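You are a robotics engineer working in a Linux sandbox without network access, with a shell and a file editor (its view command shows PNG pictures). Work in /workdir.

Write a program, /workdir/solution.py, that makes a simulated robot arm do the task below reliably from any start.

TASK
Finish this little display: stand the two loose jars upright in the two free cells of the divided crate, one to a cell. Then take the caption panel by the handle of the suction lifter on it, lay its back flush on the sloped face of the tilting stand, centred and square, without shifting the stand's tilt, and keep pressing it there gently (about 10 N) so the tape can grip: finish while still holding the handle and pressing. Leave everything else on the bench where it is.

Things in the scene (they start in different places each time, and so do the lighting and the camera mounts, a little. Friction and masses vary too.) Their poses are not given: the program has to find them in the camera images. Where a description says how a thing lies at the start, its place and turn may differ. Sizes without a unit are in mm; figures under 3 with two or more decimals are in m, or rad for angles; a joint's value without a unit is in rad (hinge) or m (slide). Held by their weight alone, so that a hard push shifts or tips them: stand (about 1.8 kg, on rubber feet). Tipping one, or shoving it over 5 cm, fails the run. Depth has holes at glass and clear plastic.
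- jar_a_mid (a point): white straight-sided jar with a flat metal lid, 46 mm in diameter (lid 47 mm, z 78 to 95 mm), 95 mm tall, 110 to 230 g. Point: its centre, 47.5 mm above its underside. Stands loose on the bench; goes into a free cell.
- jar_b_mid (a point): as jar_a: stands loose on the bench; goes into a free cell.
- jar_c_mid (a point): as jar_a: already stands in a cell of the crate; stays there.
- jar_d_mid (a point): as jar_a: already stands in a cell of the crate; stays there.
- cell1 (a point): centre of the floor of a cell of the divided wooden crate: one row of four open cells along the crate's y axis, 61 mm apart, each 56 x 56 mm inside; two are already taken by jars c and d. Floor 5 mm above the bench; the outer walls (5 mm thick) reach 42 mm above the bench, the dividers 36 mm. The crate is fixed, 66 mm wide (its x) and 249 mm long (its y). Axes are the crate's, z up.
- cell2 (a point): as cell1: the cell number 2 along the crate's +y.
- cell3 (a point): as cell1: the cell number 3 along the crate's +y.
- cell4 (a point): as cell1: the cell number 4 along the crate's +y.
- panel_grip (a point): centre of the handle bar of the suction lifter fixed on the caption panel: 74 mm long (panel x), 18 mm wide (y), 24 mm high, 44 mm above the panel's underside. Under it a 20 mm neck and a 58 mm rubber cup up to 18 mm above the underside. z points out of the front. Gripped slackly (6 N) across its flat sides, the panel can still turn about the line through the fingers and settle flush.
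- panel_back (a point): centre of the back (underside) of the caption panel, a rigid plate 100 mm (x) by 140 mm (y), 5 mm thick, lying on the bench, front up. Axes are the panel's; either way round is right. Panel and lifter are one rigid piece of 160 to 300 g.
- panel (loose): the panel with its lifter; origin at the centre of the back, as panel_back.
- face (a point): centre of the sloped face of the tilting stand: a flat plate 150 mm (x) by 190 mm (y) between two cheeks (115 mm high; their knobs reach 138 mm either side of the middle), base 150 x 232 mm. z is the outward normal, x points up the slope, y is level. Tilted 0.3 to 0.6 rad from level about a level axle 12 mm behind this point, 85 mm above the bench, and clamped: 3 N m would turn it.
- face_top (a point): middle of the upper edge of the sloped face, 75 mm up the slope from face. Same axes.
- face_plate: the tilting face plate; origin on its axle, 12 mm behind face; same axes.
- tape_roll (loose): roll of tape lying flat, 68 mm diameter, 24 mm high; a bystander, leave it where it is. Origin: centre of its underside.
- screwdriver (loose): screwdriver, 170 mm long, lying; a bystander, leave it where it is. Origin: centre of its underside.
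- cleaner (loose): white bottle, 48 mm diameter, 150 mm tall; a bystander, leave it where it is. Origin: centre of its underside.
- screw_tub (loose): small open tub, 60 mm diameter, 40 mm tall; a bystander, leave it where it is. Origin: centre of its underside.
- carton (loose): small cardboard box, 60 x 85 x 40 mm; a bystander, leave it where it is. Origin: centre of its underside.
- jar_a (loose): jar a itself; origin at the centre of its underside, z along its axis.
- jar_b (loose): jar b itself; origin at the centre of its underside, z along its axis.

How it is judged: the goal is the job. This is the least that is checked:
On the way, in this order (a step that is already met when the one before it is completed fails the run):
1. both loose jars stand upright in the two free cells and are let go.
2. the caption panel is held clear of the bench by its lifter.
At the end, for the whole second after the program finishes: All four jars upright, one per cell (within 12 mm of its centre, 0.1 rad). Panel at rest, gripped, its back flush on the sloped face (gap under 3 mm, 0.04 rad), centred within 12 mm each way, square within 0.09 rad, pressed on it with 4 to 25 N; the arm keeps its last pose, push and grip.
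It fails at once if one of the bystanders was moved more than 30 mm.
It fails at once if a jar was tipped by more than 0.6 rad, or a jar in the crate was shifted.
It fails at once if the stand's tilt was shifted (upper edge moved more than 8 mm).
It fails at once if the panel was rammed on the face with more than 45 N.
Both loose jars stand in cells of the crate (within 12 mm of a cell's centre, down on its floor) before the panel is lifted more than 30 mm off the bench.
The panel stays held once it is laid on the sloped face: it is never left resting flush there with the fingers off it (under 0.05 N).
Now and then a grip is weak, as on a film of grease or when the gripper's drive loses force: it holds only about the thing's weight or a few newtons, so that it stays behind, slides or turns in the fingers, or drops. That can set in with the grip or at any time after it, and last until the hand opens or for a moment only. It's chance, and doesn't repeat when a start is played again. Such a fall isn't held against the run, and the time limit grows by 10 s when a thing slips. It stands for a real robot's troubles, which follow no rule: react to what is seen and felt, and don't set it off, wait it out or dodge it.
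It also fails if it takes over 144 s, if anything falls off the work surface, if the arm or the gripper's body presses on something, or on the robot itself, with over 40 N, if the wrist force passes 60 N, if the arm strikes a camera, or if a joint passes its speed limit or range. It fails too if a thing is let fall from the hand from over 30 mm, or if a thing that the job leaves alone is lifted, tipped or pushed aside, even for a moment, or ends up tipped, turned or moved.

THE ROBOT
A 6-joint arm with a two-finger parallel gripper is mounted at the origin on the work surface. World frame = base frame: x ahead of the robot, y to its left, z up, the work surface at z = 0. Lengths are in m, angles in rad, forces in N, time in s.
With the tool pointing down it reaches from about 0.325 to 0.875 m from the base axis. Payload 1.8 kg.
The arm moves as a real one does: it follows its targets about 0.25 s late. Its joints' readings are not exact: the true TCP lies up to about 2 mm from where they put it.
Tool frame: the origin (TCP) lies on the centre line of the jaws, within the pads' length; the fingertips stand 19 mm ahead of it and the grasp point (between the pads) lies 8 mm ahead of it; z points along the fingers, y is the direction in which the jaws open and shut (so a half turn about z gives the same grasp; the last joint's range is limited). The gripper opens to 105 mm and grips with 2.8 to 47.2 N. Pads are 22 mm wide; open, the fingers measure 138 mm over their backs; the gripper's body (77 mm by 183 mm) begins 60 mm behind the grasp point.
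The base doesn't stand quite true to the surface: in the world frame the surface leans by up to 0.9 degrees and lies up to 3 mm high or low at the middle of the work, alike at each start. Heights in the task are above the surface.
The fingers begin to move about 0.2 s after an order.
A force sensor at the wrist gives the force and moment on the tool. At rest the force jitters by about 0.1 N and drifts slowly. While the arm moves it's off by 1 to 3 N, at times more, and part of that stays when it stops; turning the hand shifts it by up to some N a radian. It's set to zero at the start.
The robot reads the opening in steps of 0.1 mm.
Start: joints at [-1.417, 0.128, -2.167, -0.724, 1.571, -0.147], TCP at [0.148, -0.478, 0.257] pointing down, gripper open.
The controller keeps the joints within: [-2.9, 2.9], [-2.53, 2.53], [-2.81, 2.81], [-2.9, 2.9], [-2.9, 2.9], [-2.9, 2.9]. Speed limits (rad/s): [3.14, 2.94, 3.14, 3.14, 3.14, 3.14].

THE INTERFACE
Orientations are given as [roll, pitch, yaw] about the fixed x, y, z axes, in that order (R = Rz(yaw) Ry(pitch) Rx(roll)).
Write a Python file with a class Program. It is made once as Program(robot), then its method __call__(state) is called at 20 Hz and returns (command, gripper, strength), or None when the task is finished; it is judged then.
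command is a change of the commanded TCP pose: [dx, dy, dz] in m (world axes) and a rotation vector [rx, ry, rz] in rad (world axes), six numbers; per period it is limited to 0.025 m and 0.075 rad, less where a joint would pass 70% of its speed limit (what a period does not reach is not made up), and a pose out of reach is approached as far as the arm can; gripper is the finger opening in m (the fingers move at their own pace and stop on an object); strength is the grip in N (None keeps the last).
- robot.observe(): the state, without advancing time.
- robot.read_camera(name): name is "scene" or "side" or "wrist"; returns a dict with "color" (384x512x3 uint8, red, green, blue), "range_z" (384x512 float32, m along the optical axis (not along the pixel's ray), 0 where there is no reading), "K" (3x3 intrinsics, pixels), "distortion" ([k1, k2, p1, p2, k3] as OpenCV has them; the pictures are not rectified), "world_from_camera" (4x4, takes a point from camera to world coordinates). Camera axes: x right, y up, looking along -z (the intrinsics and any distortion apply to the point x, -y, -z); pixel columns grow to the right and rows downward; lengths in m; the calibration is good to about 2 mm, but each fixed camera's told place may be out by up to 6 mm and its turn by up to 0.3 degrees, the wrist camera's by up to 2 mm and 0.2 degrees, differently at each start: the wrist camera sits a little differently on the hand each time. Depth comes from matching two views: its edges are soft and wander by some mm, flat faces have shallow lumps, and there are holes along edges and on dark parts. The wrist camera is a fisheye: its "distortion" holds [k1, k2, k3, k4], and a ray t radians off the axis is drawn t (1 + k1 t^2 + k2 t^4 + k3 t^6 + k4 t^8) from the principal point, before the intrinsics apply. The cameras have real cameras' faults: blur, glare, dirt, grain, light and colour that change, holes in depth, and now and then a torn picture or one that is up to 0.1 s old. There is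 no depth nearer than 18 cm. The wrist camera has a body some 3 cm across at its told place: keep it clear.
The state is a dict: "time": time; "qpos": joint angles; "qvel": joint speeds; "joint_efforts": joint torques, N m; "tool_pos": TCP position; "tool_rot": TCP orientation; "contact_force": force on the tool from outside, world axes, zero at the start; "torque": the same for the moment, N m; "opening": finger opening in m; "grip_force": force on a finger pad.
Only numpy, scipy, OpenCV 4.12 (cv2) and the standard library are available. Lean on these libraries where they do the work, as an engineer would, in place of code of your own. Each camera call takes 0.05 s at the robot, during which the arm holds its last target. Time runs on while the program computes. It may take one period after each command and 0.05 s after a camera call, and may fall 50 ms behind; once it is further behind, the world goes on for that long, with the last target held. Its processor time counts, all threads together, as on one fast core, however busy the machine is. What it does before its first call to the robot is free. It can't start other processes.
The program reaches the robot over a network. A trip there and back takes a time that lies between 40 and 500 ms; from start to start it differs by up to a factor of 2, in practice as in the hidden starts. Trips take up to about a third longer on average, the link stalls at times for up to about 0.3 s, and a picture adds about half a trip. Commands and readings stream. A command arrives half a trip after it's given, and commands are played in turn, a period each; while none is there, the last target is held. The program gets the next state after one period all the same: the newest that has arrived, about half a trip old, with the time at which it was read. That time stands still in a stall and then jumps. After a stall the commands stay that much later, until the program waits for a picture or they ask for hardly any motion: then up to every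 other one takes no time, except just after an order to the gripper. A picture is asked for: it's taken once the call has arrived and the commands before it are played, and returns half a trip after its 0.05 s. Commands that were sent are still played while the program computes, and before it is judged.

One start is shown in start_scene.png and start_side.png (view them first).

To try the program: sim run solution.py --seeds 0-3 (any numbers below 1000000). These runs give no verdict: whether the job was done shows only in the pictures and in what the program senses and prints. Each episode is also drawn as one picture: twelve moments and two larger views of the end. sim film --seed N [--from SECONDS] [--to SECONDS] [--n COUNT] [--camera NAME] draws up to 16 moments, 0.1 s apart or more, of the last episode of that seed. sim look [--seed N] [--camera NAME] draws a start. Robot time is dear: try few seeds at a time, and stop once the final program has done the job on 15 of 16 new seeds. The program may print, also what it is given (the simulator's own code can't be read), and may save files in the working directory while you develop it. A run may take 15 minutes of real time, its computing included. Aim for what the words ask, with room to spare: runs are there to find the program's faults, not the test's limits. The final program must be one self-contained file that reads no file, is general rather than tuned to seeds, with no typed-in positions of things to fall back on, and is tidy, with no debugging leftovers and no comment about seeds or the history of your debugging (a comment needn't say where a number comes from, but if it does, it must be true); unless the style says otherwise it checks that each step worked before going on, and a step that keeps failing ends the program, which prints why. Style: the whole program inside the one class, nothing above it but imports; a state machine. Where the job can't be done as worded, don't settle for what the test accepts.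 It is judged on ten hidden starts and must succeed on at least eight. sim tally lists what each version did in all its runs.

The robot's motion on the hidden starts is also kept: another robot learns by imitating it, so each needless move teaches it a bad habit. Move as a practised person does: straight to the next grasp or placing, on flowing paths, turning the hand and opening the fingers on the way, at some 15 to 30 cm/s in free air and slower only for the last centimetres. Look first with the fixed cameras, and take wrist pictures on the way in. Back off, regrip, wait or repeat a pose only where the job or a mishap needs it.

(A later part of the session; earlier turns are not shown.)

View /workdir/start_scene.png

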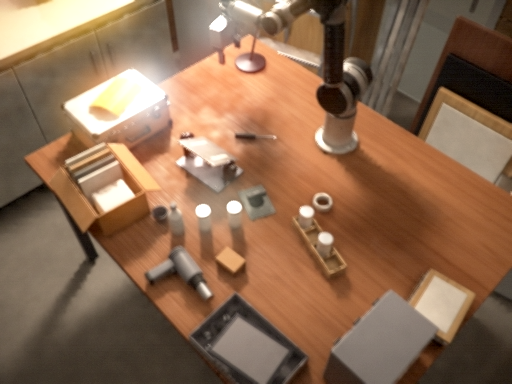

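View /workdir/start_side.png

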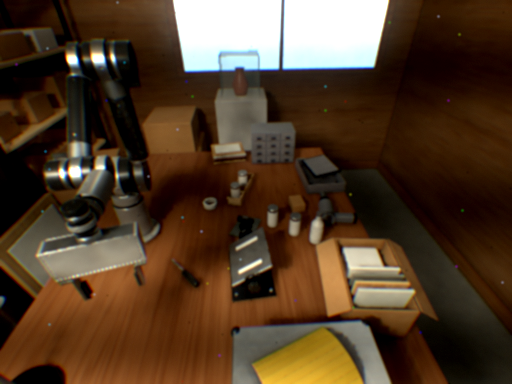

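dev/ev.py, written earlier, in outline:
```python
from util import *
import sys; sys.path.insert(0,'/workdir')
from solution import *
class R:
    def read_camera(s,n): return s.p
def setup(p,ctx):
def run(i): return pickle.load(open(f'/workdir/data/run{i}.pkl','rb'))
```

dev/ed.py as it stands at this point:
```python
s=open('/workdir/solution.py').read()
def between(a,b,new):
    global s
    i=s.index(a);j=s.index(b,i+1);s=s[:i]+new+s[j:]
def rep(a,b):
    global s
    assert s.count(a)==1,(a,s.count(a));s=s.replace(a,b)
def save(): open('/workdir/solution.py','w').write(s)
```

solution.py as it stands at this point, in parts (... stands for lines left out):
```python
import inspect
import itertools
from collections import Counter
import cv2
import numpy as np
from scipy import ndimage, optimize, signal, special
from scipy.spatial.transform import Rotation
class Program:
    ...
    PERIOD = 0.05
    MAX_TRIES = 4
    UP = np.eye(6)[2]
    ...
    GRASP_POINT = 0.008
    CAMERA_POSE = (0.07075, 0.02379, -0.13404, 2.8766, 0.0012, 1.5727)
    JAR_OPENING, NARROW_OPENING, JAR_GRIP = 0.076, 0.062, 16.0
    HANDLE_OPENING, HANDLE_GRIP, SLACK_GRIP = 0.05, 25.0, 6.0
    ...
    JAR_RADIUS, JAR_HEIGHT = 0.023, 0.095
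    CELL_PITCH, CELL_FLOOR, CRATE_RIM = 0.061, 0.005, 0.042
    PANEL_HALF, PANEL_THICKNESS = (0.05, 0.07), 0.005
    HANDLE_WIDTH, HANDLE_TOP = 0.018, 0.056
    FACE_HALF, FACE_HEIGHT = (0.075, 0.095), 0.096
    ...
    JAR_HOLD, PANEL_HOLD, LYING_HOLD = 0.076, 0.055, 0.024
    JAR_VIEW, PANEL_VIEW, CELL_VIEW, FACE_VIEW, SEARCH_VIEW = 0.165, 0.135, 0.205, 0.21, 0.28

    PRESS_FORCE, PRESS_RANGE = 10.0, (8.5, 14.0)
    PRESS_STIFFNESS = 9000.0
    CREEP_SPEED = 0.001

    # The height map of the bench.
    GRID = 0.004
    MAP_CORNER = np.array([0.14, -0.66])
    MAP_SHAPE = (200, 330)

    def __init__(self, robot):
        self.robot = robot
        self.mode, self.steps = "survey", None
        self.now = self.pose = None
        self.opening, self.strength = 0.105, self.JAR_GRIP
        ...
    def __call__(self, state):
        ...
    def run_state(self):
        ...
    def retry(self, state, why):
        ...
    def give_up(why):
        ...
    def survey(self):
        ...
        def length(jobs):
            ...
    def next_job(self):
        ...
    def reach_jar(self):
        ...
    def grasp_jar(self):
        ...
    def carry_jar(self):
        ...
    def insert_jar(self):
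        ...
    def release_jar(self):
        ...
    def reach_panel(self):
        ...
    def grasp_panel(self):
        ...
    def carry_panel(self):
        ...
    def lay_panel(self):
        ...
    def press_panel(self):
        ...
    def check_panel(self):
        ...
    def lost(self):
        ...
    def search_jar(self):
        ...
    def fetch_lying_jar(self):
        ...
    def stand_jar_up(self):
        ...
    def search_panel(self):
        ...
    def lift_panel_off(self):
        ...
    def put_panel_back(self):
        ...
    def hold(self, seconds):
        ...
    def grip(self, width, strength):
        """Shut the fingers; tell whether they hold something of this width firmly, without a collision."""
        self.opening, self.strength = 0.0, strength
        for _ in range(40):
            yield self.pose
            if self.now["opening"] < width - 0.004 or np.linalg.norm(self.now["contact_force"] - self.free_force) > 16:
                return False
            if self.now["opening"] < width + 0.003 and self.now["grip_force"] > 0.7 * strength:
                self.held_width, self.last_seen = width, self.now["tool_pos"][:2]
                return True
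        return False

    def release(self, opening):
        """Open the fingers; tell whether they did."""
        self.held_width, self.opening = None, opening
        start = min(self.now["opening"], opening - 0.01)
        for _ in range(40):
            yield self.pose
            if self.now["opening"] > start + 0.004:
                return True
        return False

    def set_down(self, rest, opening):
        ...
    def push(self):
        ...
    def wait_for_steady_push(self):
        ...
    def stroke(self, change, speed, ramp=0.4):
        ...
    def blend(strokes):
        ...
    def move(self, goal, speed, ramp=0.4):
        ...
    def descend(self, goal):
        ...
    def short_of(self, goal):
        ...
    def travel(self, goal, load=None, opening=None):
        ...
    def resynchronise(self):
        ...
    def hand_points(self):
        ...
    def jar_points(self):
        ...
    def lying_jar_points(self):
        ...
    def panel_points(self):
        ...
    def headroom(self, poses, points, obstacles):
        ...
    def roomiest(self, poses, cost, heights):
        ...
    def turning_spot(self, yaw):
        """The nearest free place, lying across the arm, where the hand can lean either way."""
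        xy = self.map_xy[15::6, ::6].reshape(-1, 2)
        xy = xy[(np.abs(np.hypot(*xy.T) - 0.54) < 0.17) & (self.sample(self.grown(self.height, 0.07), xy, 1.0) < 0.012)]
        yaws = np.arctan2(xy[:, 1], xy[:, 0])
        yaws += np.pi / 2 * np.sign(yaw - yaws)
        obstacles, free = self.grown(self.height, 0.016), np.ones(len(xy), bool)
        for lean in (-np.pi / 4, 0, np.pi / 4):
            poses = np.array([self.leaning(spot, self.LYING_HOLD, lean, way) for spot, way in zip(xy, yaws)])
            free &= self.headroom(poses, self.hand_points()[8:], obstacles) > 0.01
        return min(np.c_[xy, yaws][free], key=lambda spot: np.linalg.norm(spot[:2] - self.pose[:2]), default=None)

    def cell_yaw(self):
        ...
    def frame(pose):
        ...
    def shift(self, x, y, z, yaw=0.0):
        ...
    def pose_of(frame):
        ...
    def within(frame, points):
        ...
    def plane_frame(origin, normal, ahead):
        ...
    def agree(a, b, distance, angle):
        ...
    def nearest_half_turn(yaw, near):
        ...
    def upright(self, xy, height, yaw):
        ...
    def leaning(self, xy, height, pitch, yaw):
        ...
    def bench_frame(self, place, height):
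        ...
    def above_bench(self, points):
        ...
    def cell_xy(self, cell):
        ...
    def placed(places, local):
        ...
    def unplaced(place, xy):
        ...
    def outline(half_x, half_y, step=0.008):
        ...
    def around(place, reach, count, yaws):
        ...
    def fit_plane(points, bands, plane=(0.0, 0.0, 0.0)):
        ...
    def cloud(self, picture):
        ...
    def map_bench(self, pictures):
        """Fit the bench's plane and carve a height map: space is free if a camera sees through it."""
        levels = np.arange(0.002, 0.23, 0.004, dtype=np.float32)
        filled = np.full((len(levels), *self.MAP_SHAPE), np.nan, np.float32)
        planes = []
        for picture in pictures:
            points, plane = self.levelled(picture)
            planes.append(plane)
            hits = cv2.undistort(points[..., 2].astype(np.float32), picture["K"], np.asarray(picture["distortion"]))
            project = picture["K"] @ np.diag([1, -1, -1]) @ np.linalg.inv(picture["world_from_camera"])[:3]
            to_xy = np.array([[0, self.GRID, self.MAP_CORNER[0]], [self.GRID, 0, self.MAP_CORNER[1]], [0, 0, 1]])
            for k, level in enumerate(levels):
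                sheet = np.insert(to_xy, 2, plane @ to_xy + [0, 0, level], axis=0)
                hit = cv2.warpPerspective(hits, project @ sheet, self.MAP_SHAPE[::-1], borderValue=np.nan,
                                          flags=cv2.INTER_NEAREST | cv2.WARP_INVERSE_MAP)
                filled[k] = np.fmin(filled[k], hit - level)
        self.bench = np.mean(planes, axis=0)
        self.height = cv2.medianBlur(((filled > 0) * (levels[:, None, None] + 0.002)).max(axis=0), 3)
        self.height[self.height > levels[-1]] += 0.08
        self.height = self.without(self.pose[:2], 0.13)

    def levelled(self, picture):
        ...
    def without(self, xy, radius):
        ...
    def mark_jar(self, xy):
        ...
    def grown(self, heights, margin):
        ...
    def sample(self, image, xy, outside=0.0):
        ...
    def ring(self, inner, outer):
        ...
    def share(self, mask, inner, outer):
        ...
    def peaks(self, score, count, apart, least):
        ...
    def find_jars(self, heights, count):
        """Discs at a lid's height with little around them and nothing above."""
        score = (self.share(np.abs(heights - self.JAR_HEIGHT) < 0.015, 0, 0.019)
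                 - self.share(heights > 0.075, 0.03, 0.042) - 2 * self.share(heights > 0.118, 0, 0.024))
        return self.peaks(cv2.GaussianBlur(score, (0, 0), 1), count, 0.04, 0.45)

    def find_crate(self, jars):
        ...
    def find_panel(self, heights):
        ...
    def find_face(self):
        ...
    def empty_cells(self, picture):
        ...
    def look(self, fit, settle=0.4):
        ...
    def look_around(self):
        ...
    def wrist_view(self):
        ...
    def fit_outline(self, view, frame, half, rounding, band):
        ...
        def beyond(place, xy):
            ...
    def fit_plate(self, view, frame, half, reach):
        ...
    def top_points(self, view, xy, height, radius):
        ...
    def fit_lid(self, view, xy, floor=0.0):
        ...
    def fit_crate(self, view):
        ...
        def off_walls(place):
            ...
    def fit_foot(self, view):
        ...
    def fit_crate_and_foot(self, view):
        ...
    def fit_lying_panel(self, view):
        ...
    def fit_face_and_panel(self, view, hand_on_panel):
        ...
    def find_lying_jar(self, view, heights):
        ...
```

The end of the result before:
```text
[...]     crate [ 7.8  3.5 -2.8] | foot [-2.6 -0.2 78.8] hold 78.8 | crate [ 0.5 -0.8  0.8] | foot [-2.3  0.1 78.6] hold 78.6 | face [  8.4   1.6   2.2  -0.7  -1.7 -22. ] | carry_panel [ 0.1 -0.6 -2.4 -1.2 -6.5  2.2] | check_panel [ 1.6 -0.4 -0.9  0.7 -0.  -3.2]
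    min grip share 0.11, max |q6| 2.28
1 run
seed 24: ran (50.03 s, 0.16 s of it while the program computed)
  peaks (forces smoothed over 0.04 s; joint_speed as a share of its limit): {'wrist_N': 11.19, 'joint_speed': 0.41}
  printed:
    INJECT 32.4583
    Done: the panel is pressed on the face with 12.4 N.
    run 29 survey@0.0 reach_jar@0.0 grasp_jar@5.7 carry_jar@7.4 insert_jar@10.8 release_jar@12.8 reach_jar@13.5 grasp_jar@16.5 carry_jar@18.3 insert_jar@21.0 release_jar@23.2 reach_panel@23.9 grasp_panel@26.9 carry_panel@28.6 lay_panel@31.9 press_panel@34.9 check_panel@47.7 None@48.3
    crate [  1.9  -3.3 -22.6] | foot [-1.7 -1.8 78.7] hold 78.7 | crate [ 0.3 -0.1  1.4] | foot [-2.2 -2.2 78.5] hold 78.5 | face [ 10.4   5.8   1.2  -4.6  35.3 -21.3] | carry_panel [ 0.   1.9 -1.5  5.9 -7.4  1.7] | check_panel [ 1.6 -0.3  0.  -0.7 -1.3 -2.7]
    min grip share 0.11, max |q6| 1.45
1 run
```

```bash
cd /workdir/dev; cat > ev5.py <<'E'
from ev import *
import glob,copy
rng=np.random.default_rng(0)
def det(a,b):
    P=survey(a,b);J=P.find_jars(P.height,4);cr,tk=P.find_crate(J);return J,cr,tk,P.find_panel(P.height),P.find_face()
sets=[(load(i)['scene2'],load(i)['side2']) for i in range(12)]+[(run(i)[1][0][3],run(i)[1][1][3]) for i in range(11,30)]
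bad=0;n=0
for k,(a,b) in enumerate(sets):
    J,cr,tk,pn,fc=det(a,b)
    for t,xyz in enumerate([[*j,.095] for j in J]+[[*pn[:2],.05],fc[:3,3]]):
      for cam in(0,1):
        c=dict((a,b)[cam]);T=c['world_from_camera'];q=(np.array(xyz)-T[:3,3])@T[:3,:3]*[1,-1,-1];uv=c['K']@q/q[2]
        z=c['range_z'].copy();cv2.circle(z,tuple((uv[:2]+rng.normal(0,3,2)).astype(int).tolist()),11,0,-1);c['range_z']=z
        J2,cr2,tk2,pn2,fc2=det(*((c,b) if cam==0 else (a,c)));n+=1;e=[]
        if len(J2)<4 or max(np.linalg.norm(np.array(J2)-j,axis=1).min() for j in J)>.02: e.append('jars%d'%len(J2))
        if cr2 is None: e.append('nocrate')
        elif np.linalg.norm(cr2[:2]-cr[:2])>.012: e.append('crate %.3f'%np.linalg.norm(cr2[:2]-cr[:2]))
        if pn2 is None: e.append('nopanel')
        elif np.linalg.norm(pn2[:2]-pn[:2])>.025: e.append('panel %.2f'%np.linalg.norm(pn2[:2]-pn[:2]))
        if fc2 is None or not Program.agree(fc,fc2,.02,.15): e.append('face')
        if e: bad+=1;print(k,t,cam,e)
print(bad,n)
E
OMP_NUM_THREADS=1 python3 ev5.py; cat > pl.py <<'E'
from ev import *
ims=[]
for i in map(int,sys.argv[1:]):
    log,_=run(i);S={l[1]['time']:l[1] for l in log};t=np.array(list(S));p=np.array([s['tool_pos'] for s in S.values()]);y=np.unwrap([s['tool_rot'][2] for s in S.values()])
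    v=np.linalg.norm(np.diff(p,axis=0),axis=1)/np.diff(t);im=np.full((330,1900,3),255,'u1')
    for g in(0,.1,.2,.3): cv2.line(im,(0,int(320-g*900)),(1900,int(320-g*900)),(200,200,200))
    for a,c in((v,(0,0,255)),(p[1:,2],(255,0,0)),(y[1:]/20+.15,(0,150,0))): cv2.polylines(im,[np.c_[t[1:]*36,320-a*900].astype(np.int32)],False,c)
    r=np.r_[0,np.cumsum(np.linalg.norm(np.diff(p[:,:2],axis=0),axis=1))];im2=np.full((150,1900,3),255,'u1');cv2.polylines(im2,[np.c_[r*600,170-p[:,2]*600].astype(np.int32)],False,(0,0,0))
    ims+=[im,im2]
cv2.imwrite('/workdir/pics/w.png',np.vstack(ims))
E
python3 pl.py 15 28 29
```

View /workdir/pics/w.png

```text
5 3 1 ['jars4', 'nocrate']
5 4 0 ['panel 0.04']
5 5 1 ['face']
11 4 1 ['nopanel']
12 1 1 ['jars4']
13 3 1 ['jars4', 'nocrate']
14 2 1 ['jars4', 'nocrate']
16 0 1 ['jars4', 'crate 0.422']
17 0 1 ['jars4']
17 2 1 ['jars4', 'nocrate']
20 0 1 ['jars4']
20 2 1 ['jars4', 'nocrate']
22 2 0 ['crate 0.061']
13 372
```

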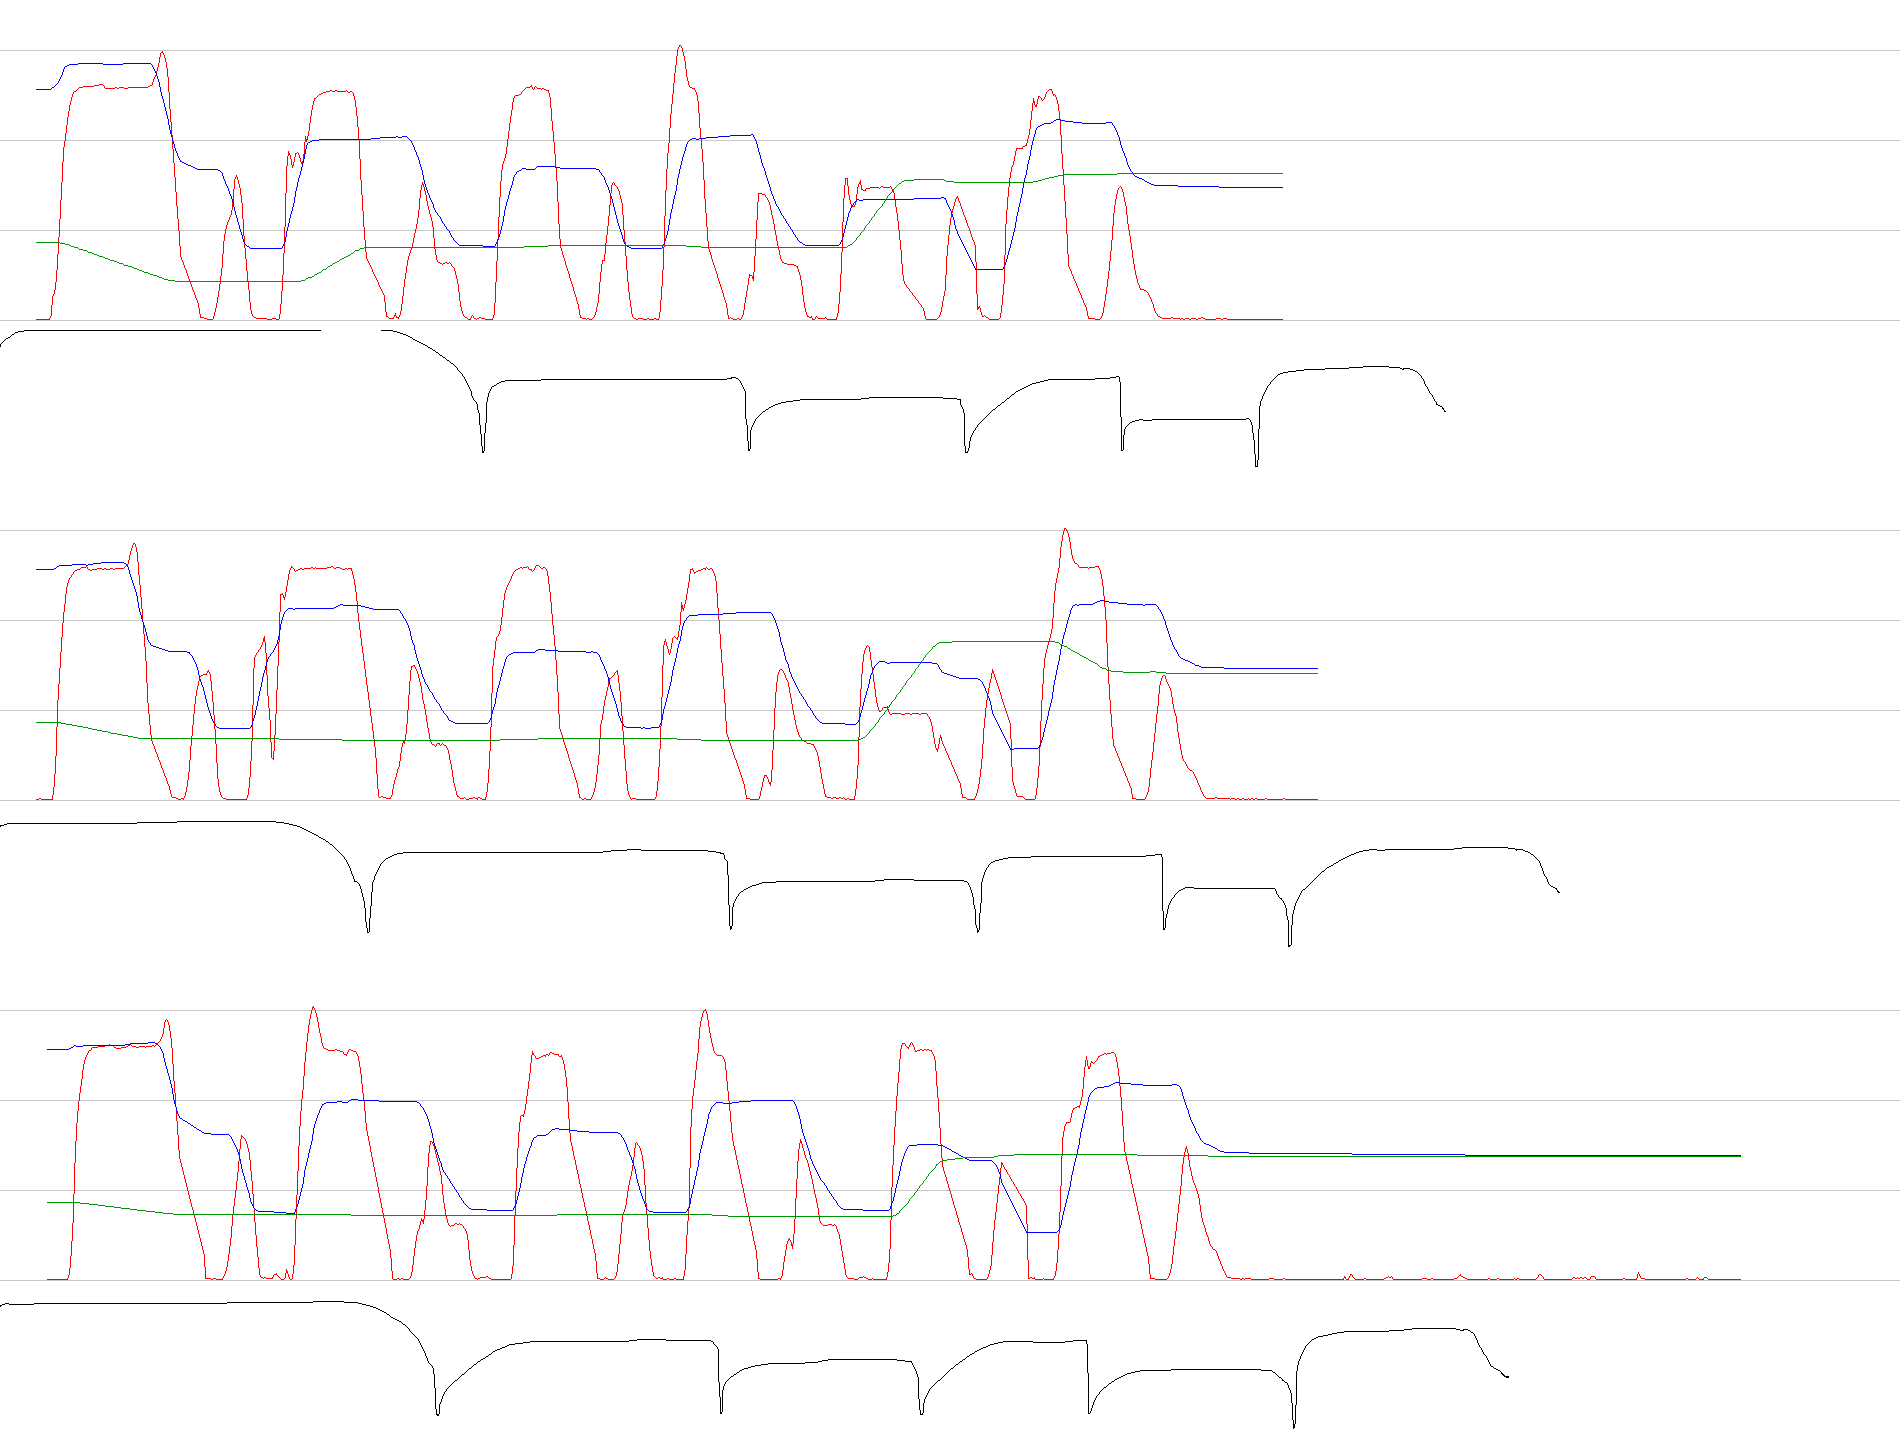

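```bash
cd /workdir/dev; python3 - <<'E'
from ed import *
rep('2 * self.share(heights > 0.118, 0, 0.024)','4 * self.share(heights > 0.125, 0, 0.034)')
rep('np.array([0.14, -0.66])','np.array([0.18, -0.66])');rep('(200, 330)','(190, 330)');rep('self.without(self.pose[:2], 0.13)','self.without(self.pose[:2], 0.1)');rep('self.map_xy[15::6, ::6]','self.map_xy[6::6, ::6]')
between('        for _ in range(40):\n            yield self.pose\n            if self.now["opening"] < width - 0.004','    def release(self','''        slack = set()
        for _ in range(40):
            yield self.pose
            bumped = np.linalg.norm(self.now["contact_force"] - self.free_force) > 16.0
            if bumped or self.now["opening"] < width - 0.004 or len(slack) > 6:
                return False
            if self.now["opening"] < width + 0.003:
                if self.now["grip_force"] > 0.7 * strength:
                    self.held_width, self.last_seen = width, self.now["tool_pos"][:2]
                    return True
                slack.add(self.now["time"])
        return False

''')
save()
E
cat > ev6.py <<'E'
from ev import *
sets=[(load(i)['scene2'],load(i)['side2']) for i in range(12)]+[(run(i)[1][0][3],run(i)[1][1][3]) for i in range(0,30)]
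o=[]
for a,b in sets:
    P=survey(a,b);pk=P.peaks;S=[]
    def spy(score,count,apart,least):
        r=pk(score,6,apart,-9);S.append([float(P.sample(score,x[None])[0]) for x in r]);return r[:count]
    P.peaks=spy;P.find_jars(P.height,4);o.append(S[0][3:5]+[P.height[:12].max()])
print((np.array(o).T*100).round())
E
python3 ev6.py; OMP_NUM_THREADS=1 python3 ev5.py; cat ../solution.py | awk 'length>120' ; sed -n 1,330p ../solution.py
```

```text
[[77. 77. 89. 87. 84. 79. 79. 89. 83. 88. 74. 73. 63. 77. 84. 78. 78. 78. 82. 79. 84. 74. 86. 72. 81. 80. 81. 86. 86. 78. 78. 86. 88. 76. 78. 88. 83. 73. 72. 89. 93. 74.]
 [59. 57. 62. 54. 60. 60. 59. 55. 42. 56. 53. 57. 55. 53. 59. 64. 55. 60. 60. 55. 40. 60. 62. 54. 65. 55. 63. 62. 63. 50. 50. 63. 57. 50. 50. 57. 62. 49. 53. 54. 54. 53.]
 [ 2.  1.  1.  1.  2.  1.  1.  2.  1.  1.  2.  1.  1. 31.  1.  1. 31.  1.  1.  1.  1.  3.  1.  1.  1.  1. 22.  1.  1.  1.  1.  1.  2.  1.  1.  2.  1.  1.  1.  2.  1.  1.]]
5 3 1 ['jars4', 'nocrate']
5 4 0 ['panel 0.03']
5 5 1 ['face']
11 4 1 ['nopanel']
12 1 1 ['jars4']
13 3 1 ['jars4', 'nocrate']
14 2 1 ['jars4', 'nocrate']
16 0 1 ['jars4', 'crate 0.422']
17 0 1 ['jars4']
17 2 1 ['jars4', 'nocrate']
20 0 1 ['jars4']
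20 2 1 ['jars4', 'nocrate']
22 2 0 ['crate 0.061']
13 372
            yield from self.move(self.pose + inward * (self.PRESS_FORCE - self.push()) / self.PRESS_STIFFNESS, 0.01, 0.2)
        mean, slope_x, slope_y = (cv2.filter2D(self.height, -1, k) for k in (disc, disc * x / spread, disc * y / spread))
        cost = rough + 0.3 * np.abs(mean - self.FACE_HEIGHT) + 0.1 * np.maximum(np.abs(np.arctan(slope) - 0.45) - 0.17, 0)
import inspect
import itertools
from collections import Counter

import cv2
import numpy as np
from scipy import ndimage, optimize, signal, special
from scipy.spatial.transform import Rotation


class Program:
    """Stands two jars in a crate, then presses a caption panel on a sloped stand.

    A state machine: each state is a method that yields one hand pose per period and returns
    the name of the next state. A hand pose is [x, y, z, roll, pitch, yaw], a place on the
    bench is [x, y, yaw], a frame is a 4x4 matrix, and heights are measured from the bench.
    """

    PERIOD = 0.05
    MAX_TRIES = 4
    UP = np.eye(6)[2]

    # The hand, in the tool frame.
    GRASP_POINT = 0.008
    CAMERA_POSE = (0.07075, 0.02379, -0.13404, 2.8766, 0.0012, 1.5727)
    JAR_OPENING, NARROW_OPENING, JAR_GRIP = 0.076, 0.062, 16.0
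    HANDLE_OPENING, HANDLE_GRIP, SLACK_GRIP = 0.05, 25.0, 6.0

    # The things.
    JAR_RADIUS, JAR_HEIGHT = 0.023, 0.095
    CELL_PITCH, CELL_FLOOR, CRATE_RIM = 0.061, 0.005, 0.042
    PANEL_HALF, PANEL_THICKNESS = (0.05, 0.07), 0.005
    HANDLE_WIDTH, HANDLE_TOP = 0.018, 0.056
    FACE_HALF, FACE_HEIGHT = (0.075, 0.095), 0.096

    # Heights of the TCP above the underside of the thing held, and above the bench.
    JAR_HOLD, PANEL_HOLD, LYING_HOLD = 0.076, 0.055, 0.024
    JAR_VIEW, PANEL_VIEW, CELL_VIEW, FACE_VIEW, SEARCH_VIEW = 0.165, 0.135, 0.205, 0.21, 0.28

    PRESS_FORCE, PRESS_RANGE = 10.0, (8.5, 14.0)
    PRESS_STIFFNESS = 9000.0
    CREEP_SPEED = 0.001

    # The height map of the bench.
    GRID = 0.004
    MAP_CORNER = np.array([0.18, -0.66])
    MAP_SHAPE = (190, 330)

    def __init__(self, robot):
        self.robot = robot
        self.mode, self.steps = "survey", None
        self.now = self.pose = None
        self.opening, self.strength = 0.105, self.JAR_GRIP
        self.held_width = None
        self.tries = Counter()
        self.map_xy = np.stack(np.indices(self.MAP_SHAPE), -1) * self.GRID + self.MAP_CORNER
        self.camera_from_tool = np.linalg.inv(self.frame(self.CAMERA_POSE))
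        self.rays = {}

    def __call__(self, state):
        self.now = state
        if self.pose is None:
            self.pose = np.r_[state["tool_pos"], np.pi, 0.0, state["tool_rot"][2]]
        if self.held_width and state["grip_force"] > 0.5:
            self.last_seen = state["tool_pos"][:2]
        while self.mode is not None:
            if self.held_width and state["opening"] < self.held_width - 0.006:
                self.mode, self.steps = "lost", None
            if self.steps is None:
                self.steps = self.run_state()
            try:
                target = np.array(next(self.steps))
            except StopIteration as end:
                self.mode, self.steps = end.value, None
                continue
            turn = Rotation.from_euler("xyz", target[3:]) * Rotation.from_euler("xyz", self.pose[3:]).inv()
            command = np.r_[target[:3] - self.pose[:3], turn.as_rotvec()]
            self.pose = target
            return command, self.opening, self.strength
        return None

    def run_state(self):
        outcome = getattr(self, self.mode)()
        return (yield from outcome) if inspect.isgenerator(outcome) else outcome

    def retry(self, state, why):
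        """Name the state that deals with a failed step, or end if the step keeps failing."""
        self.tries[why] += 1
        if self.tries[why] >= self.MAX_TRIES:
            return self.give_up(why)
        print(f"{self.now['time']:.1f} s: {why}; trying again.")
        return state

    @staticmethod
    def give_up(why):
        print(f"Giving up: {why}.")

    # ---------------------------------------------------------------- states

    def survey(self):
        """Find everything with the fixed cameras and pair the jars with the free cells."""
        yield self.pose
        self.map_bench([self.robot.read_camera(name) for name in ("scene", "side")])
        jars = self.find_jars(self.height, 4)
        self.crate, taken = self.find_crate(jars)
        self.panel = self.find_panel(self.height)
        self.face = self.find_face()
        if len(jars) < 4 or self.crate is None or self.panel is None or self.face is None:
            return self.retry("survey", "the fixed cameras do not show all the things")
        loose = [jar for k, jar in enumerate(jars) if k not in taken.values()]
        free = [cell for cell in range(4) if cell not in taken]

        def length(jobs):
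            stops = [xy for jar, cell in jobs for xy in (jar, self.cell_xy(cell))]
            return np.linalg.norm(np.diff([self.pose[:2], *stops, self.panel[:2]], axis=0), axis=1).sum()

        self.jobs = min((list(zip(a, b)) for a in (loose, loose[::-1]) for b in (free, free[::-1])), key=length)
        return "next_job"

    def next_job(self):
        if not self.jobs:
            return "reach_panel"
        self.jar, self.cell = self.jobs.pop(0)
        return "reach_jar"

    def reach_jar(self):
        """Go over the jar and locate its lid with the wrist camera."""
        self.opening = self.JAR_OPENING
        yaws = np.arange(-np.pi, np.pi, 0.1)
        turning = np.abs(yaws - self.pose[5]) + 1.2 * np.abs(yaws - self.cell_yaw())
        grasps = [self.upright(self.jar, self.JAR_HOLD, yaw) for yaw in yaws]
        yaw = self.roomiest(grasps, turning, self.without(self.jar, 0.036))[5]
        yield from self.travel(self.short_of(self.upright(self.jar, self.JAR_VIEW, yaw)))
        centre = yield from self.look(lambda view: self.fit_lid(view, self.jar))
        if centre is None:
            self.last_seen = self.jar
            return self.retry("search_jar", "the jar is not where it was expected")
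        self.jar = centre
        return "grasp_jar"

    def grasp_jar(self):
        yield from self.descend(self.upright(self.jar, self.JAR_HOLD, self.pose[5]))
        if not (yield from self.grip(2 * self.JAR_RADIUS, self.JAR_GRIP)):
            yield from self.release(self.JAR_OPENING)
            return self.retry("reach_jar", "the grip on the jar did not hold")
        self.jar_hold = self.above_bench(self.now["tool_pos"])
        self.height = self.without(self.jar, 0.036)
        return "carry_jar"

    def carry_jar(self):
        """Bring the jar over its cell; one picture shows both the crate and the jar's foot."""
        hover = self.upright(self.cell_xy(self.cell), self.CELL_VIEW, self.cell_yaw())
        yield from self.travel(self.short_of(hover), self.jar_points())
        seen = yield from self.look(self.fit_crate_and_foot)
        if seen is None:
            return self.retry("carry_jar", "the crate or the held jar is not seen clearly")
        self.crate, self.foot = seen
        return "insert_jar"

    def insert_jar(self):
        """Lower the jar into the cell, slowly from the rim down, feeling for a jam."""
        hover = self.pose
        xy = self.cell_xy(self.cell) - self.frame(hover)[:2, :2] @ self.foot[:2]
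        goal = self.upright(xy, self.CELL_FLOOR + self.foot[2] - 0.0015, hover[5])
        entry = self.UP * (self.CRATE_RIM + 0.008)
        down = self.stroke(self.UP * (goal + entry - hover), 0.16)
        path = hover + self.blend([(0, self.stroke((1 - self.UP) * (goal - hover), 0.1, 0.2)), (2, down),
                                   (len(down) - 4, self.stroke(-entry, 0.06, 0.25))])
        tare = self.now["contact_force"][2]
        for k, pose in enumerate([*path, *[goal] * 40]):
            yield pose
            above_floor = self.now["tool_pos"][2] - goal[2]
            if above_floor < 0.012 and k >= len(path):
                return "release_jar"
            if self.now["contact_force"][2] - tare > 9.0:
                break
        if above_floor < 0.024:
            yield from self.move(goal + self.UP * above_floor, 0.1)
            return "release_jar"
        yield from self.move(self.pose + self.UP * (hover - self.pose), 0.15)
        return self.retry("carry_jar", "the jar caught on the crate")

    def release_jar(self):
        if not (yield from self.release(self.JAR_OPENING)):
            return self.retry("release_jar", "the fingers did not open")
        self.mark_jar(self.cell_xy(self.cell))
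        return "next_job"

    def reach_panel(self):
        """Go over the handle and locate the panel with the wrist camera."""
        yaw = self.nearest_half_turn(self.panel[2], self.pose_of(self.face)[5])
        hover = self.short_of(self.upright(self.panel[:2], self.PANEL_VIEW, yaw))
        yield from self.travel(hover, opening=self.HANDLE_OPENING)
        place = yield from self.look(self.fit_lying_panel)
        if place is None:
            self.last_seen = self.panel[:2]
            return self.retry("search_panel", "the panel is not where it was expected")
        self.panel = place
        return "grasp_panel"

    def grasp_panel(self):
        """Grip the handle and, while the fingers shut, check that the crate is full."""
        yaw = self.nearest_half_turn(self.panel[2], self.pose[5])
        yield from self.descend(self.upright(self.panel[:2], self.PANEL_HOLD, yaw))
        self.opening, self.strength = 0.0, self.HANDLE_GRIP
        yield self.pose
        empty = self.empty_cells(self.robot.read_camera("scene"))
        if empty:
            yield from self.release(self.HANDLE_OPENING)
            self.cell, self.last_seen = empty[0], self.cell_xy(empty[0])
            return self.retry("search_jar", "a cell of the crate is still empty")
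        if not (yield from self.grip(self.HANDLE_WIDTH, self.HANDLE_GRIP)):
            yield from self.release(self.HANDLE_OPENING)
            return self.retry("reach_panel", "the grip on the handle did not hold")
        self.height = self.without(self.panel[:2], 0.06)
        return "carry_panel"

    def carry_panel(self):
        """Bring the panel, half tilted, before the stand; one picture shows both it and the face."""
        nominal = self.frame([0, 0, self.PANEL_HOLD, np.pi, 0, 0])
        x, y, _, _, pitch, yaw = self.pose_of(self.face)
        hover = self.leaning([x - 0.09 * np.cos(yaw), y - 0.09 * np.sin(yaw)], self.FACE_VIEW, pitch / 2, yaw)
        yield from self.travel(self.short_of(hover), self.panel_points())
        seen = yield from self.look(lambda view: self.fit_face_and_panel(view, nominal))
        if seen is None or not self.agree(seen[1], nominal, 0.012, 0.1):
            return self.retry("put_panel_back", "the panel has shifted in the fingers, or the face is not seen")
        self.face, self.hand_on_panel = seen
        return "lay_panel"

    def lay_panel(self):
        """Swing in along the face's normal, then creep on until the panel touches."""
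        outward = np.r_[self.face[:3, 2], 0, 0, 0]
        flush = self.pose_of(self.face @ self.hand_on_panel)
        inward = outward * (outward @ (flush - self.pose))
        across, down = self.stroke(flush - self.pose - inward, 0.12), self.stroke(0.85 * inward, 0.13)
        path = self.pose + self.blend([(0, across), (0, down), (len(down) - 6, self.stroke(0.15 * inward, 0.03))])
        creep = flush - np.outer(np.arange(0, 0.012, self.CREEP_SPEED * self.PERIOD), outward)
        self.tare = self.now["contact_force"] @ outward[:3]
        for pose in np.vstack([path, creep]):
            yield pose
            clear = (self.now["tool_pos"] - flush[:3]) @ outward[:3] > 0.002
            if clear and abs(self.push()) < 4.0:
                self.tare += 0.2 * self.push()
            elif self.push() > (8.0 if clear else 2.0):
                return "press_panel"
        return self.retry("lift_panel_off", "the panel did not meet the face")

    def press_panel(self):
        """Raise the push to the wanted force; from below, as the arm sticks when it reverses."""
        inward = np.r_[-self.face[:3, 2], 0, 0, 0]
        for _ in range(20):
            yield from self.wait_for_steady_push()
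            if self.push() > self.PRESS_RANGE[1]:
                break
            if self.push() > self.PRESS_RANGE[0]:
                return "check_panel"
            yield from self.move(self.pose + inward * (self.PRESS_FORCE - self.push()) / self.PRESS_STIFFNESS, 0.01, 0.2)
        return self.retry("lift_panel_off", "the push on the face does not come right")

    def check_panel(self):
        """Check in a last picture that the panel lies flush, centred and square."""
        front = self.face @ self.shift(0, 0, self.PANEL_THICKNESS)
        laid = yield from self.look(lambda view: self.fit_plate(view, front, self.PANEL_HALF, 0.004), 0.0)
        if laid is None or not self.agree(laid, front, 0.008, 0.03):
            return self.retry("lift_panel_off", "the panel does not lie true on the face")
        if not self.PRESS_RANGE[0] - 1 < self.push() < self.PRESS_RANGE[1] + 1:
            return self.retry("press_panel", "the push on the face has drifted")
        print(f"Done: the panel is pressed on the face with {self.push():.1f} N.")
        return None

    # ---------------------------------------------------------------- states after a mishap

    def lost(self):
        """The fingers have shut on nothing: the thing stayed behind or fell."""
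        thing, origin = ("jar", self.jar) if self.held_width > self.HANDLE_WIDTH else ("panel", self.panel[:2])
        self.held_width, self.opening = None, self.JAR_OPENING
        if np.linalg.norm(self.last_seen - origin) > 0.03:
            return self.retry(f"search_{thing}", f"the {thing} fell from the fingers")
        if thing == "jar":
            self.mark_jar(origin)
        return self.retry(f"reach_{thing}", f"the {thing} stayed behind")

    def search_jar(self):
        """Look from above for the missing jar: already in a cell, standing, or lying."""
        view, heights, bare = yield from self.look_around()
        self.height[bare & (self.height < 0.11)] = 0.0
        free = [self.cell] + [cell for _, cell in self.jobs]
        for cell in free:
            lid = self.fit_lid(view, self.cell_xy(cell), self.CELL_FLOOR)
            if lid is not None and np.linalg.norm(lid - self.cell_xy(cell)) < 0.008:
                self.jobs = [(jar, other) for jar, _ in self.jobs for other in free if other != cell]
                self.mark_jar(lid)
                return "next_job"
        others = [jar for jar, _ in self.jobs] + list(self.cell_xy(np.arange(4)))
        for xy in self.find_jars(heights, 6):
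            lid = self.fit_lid(view, xy)
            if lid is not None and np.linalg.norm(others - lid, axis=1).min() > 0.03:
                self.jar = lid
                self.mark_jar(lid)
                return "reach_jar"
        self.lying = self.find_lying_jar(view, heights)
        if self.lying is None:
            return self.retry("search_jar", "the missing jar is not in sight")
        if np.linalg.norm(self.lying[:2] - self.pose[:2]) > 0.15:
            self.last_seen = self.lying[:2]
            return self.retry("search_jar", "the lying jar needs a closer look")
        beside = np.any(np.abs(self.unplaced(self.lying, self.map_xy)) > (0.053, 0.028), axis=-1)
        self.height = np.maximum(self.height, heights) * beside
        return "fetch_lying_jar"

    def fetch_lying_jar(self):
        """Take the lying jar from above and lay it where the hand has room to turn it."""
        self.opening = self.NARROW_OPENING
        holds = self.placed(self.lying, np.outer([0, -0.015, 0.015, -0.03, 0.03], [1, 0]))
        grasps = np.array([self.leaning(xy, self.LYING_HOLD, pitch, self.lying[2] + np.pi * turns)
                           for xy in holds for pitch in (0, -0.3, 0.3) for turns in range(-2, 3)])
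        grasp = self.roomiest(grasps, 0.3 * np.abs(grasps[:, 5] - self.pose[5]) + np.abs(grasps[:, 4]), self.height)
        spot = self.turning_spot(grasp[5])
        if spot is None or self.headroom(grasp[None], self.hand_points(), self.height)[0] < 0.002:
            return self.give_up("there is no room to stand the fallen jar up")
        yield from self.travel(grasp + 0.09 * self.UP)
        yield from self.descend(grasp)
        if not (yield from self.grip(2 * self.JAR_RADIUS, self.HANDLE_GRIP)):
            yield from self.release(self.NARROW_OPENING)
            return self.retry("search_jar", "the grip on the lying jar did not hold")
        laid = np.r_[spot[:2], self.lying[2] + spot[2] - grasp[5]]
        xy = self.placed(laid, self.unplaced(self.lying, grasp[None, :2]))[0]
        rest = self.upright(xy, self.above_bench(grasp[:3]), spot[2]) + [0, 0, 0, 0, grasp[4], 0]
        yield from self.travel(rest + 0.05 * self.UP, self.lying_jar_points())
        yield from self.set_down(rest, self.NARROW_OPENING)
```

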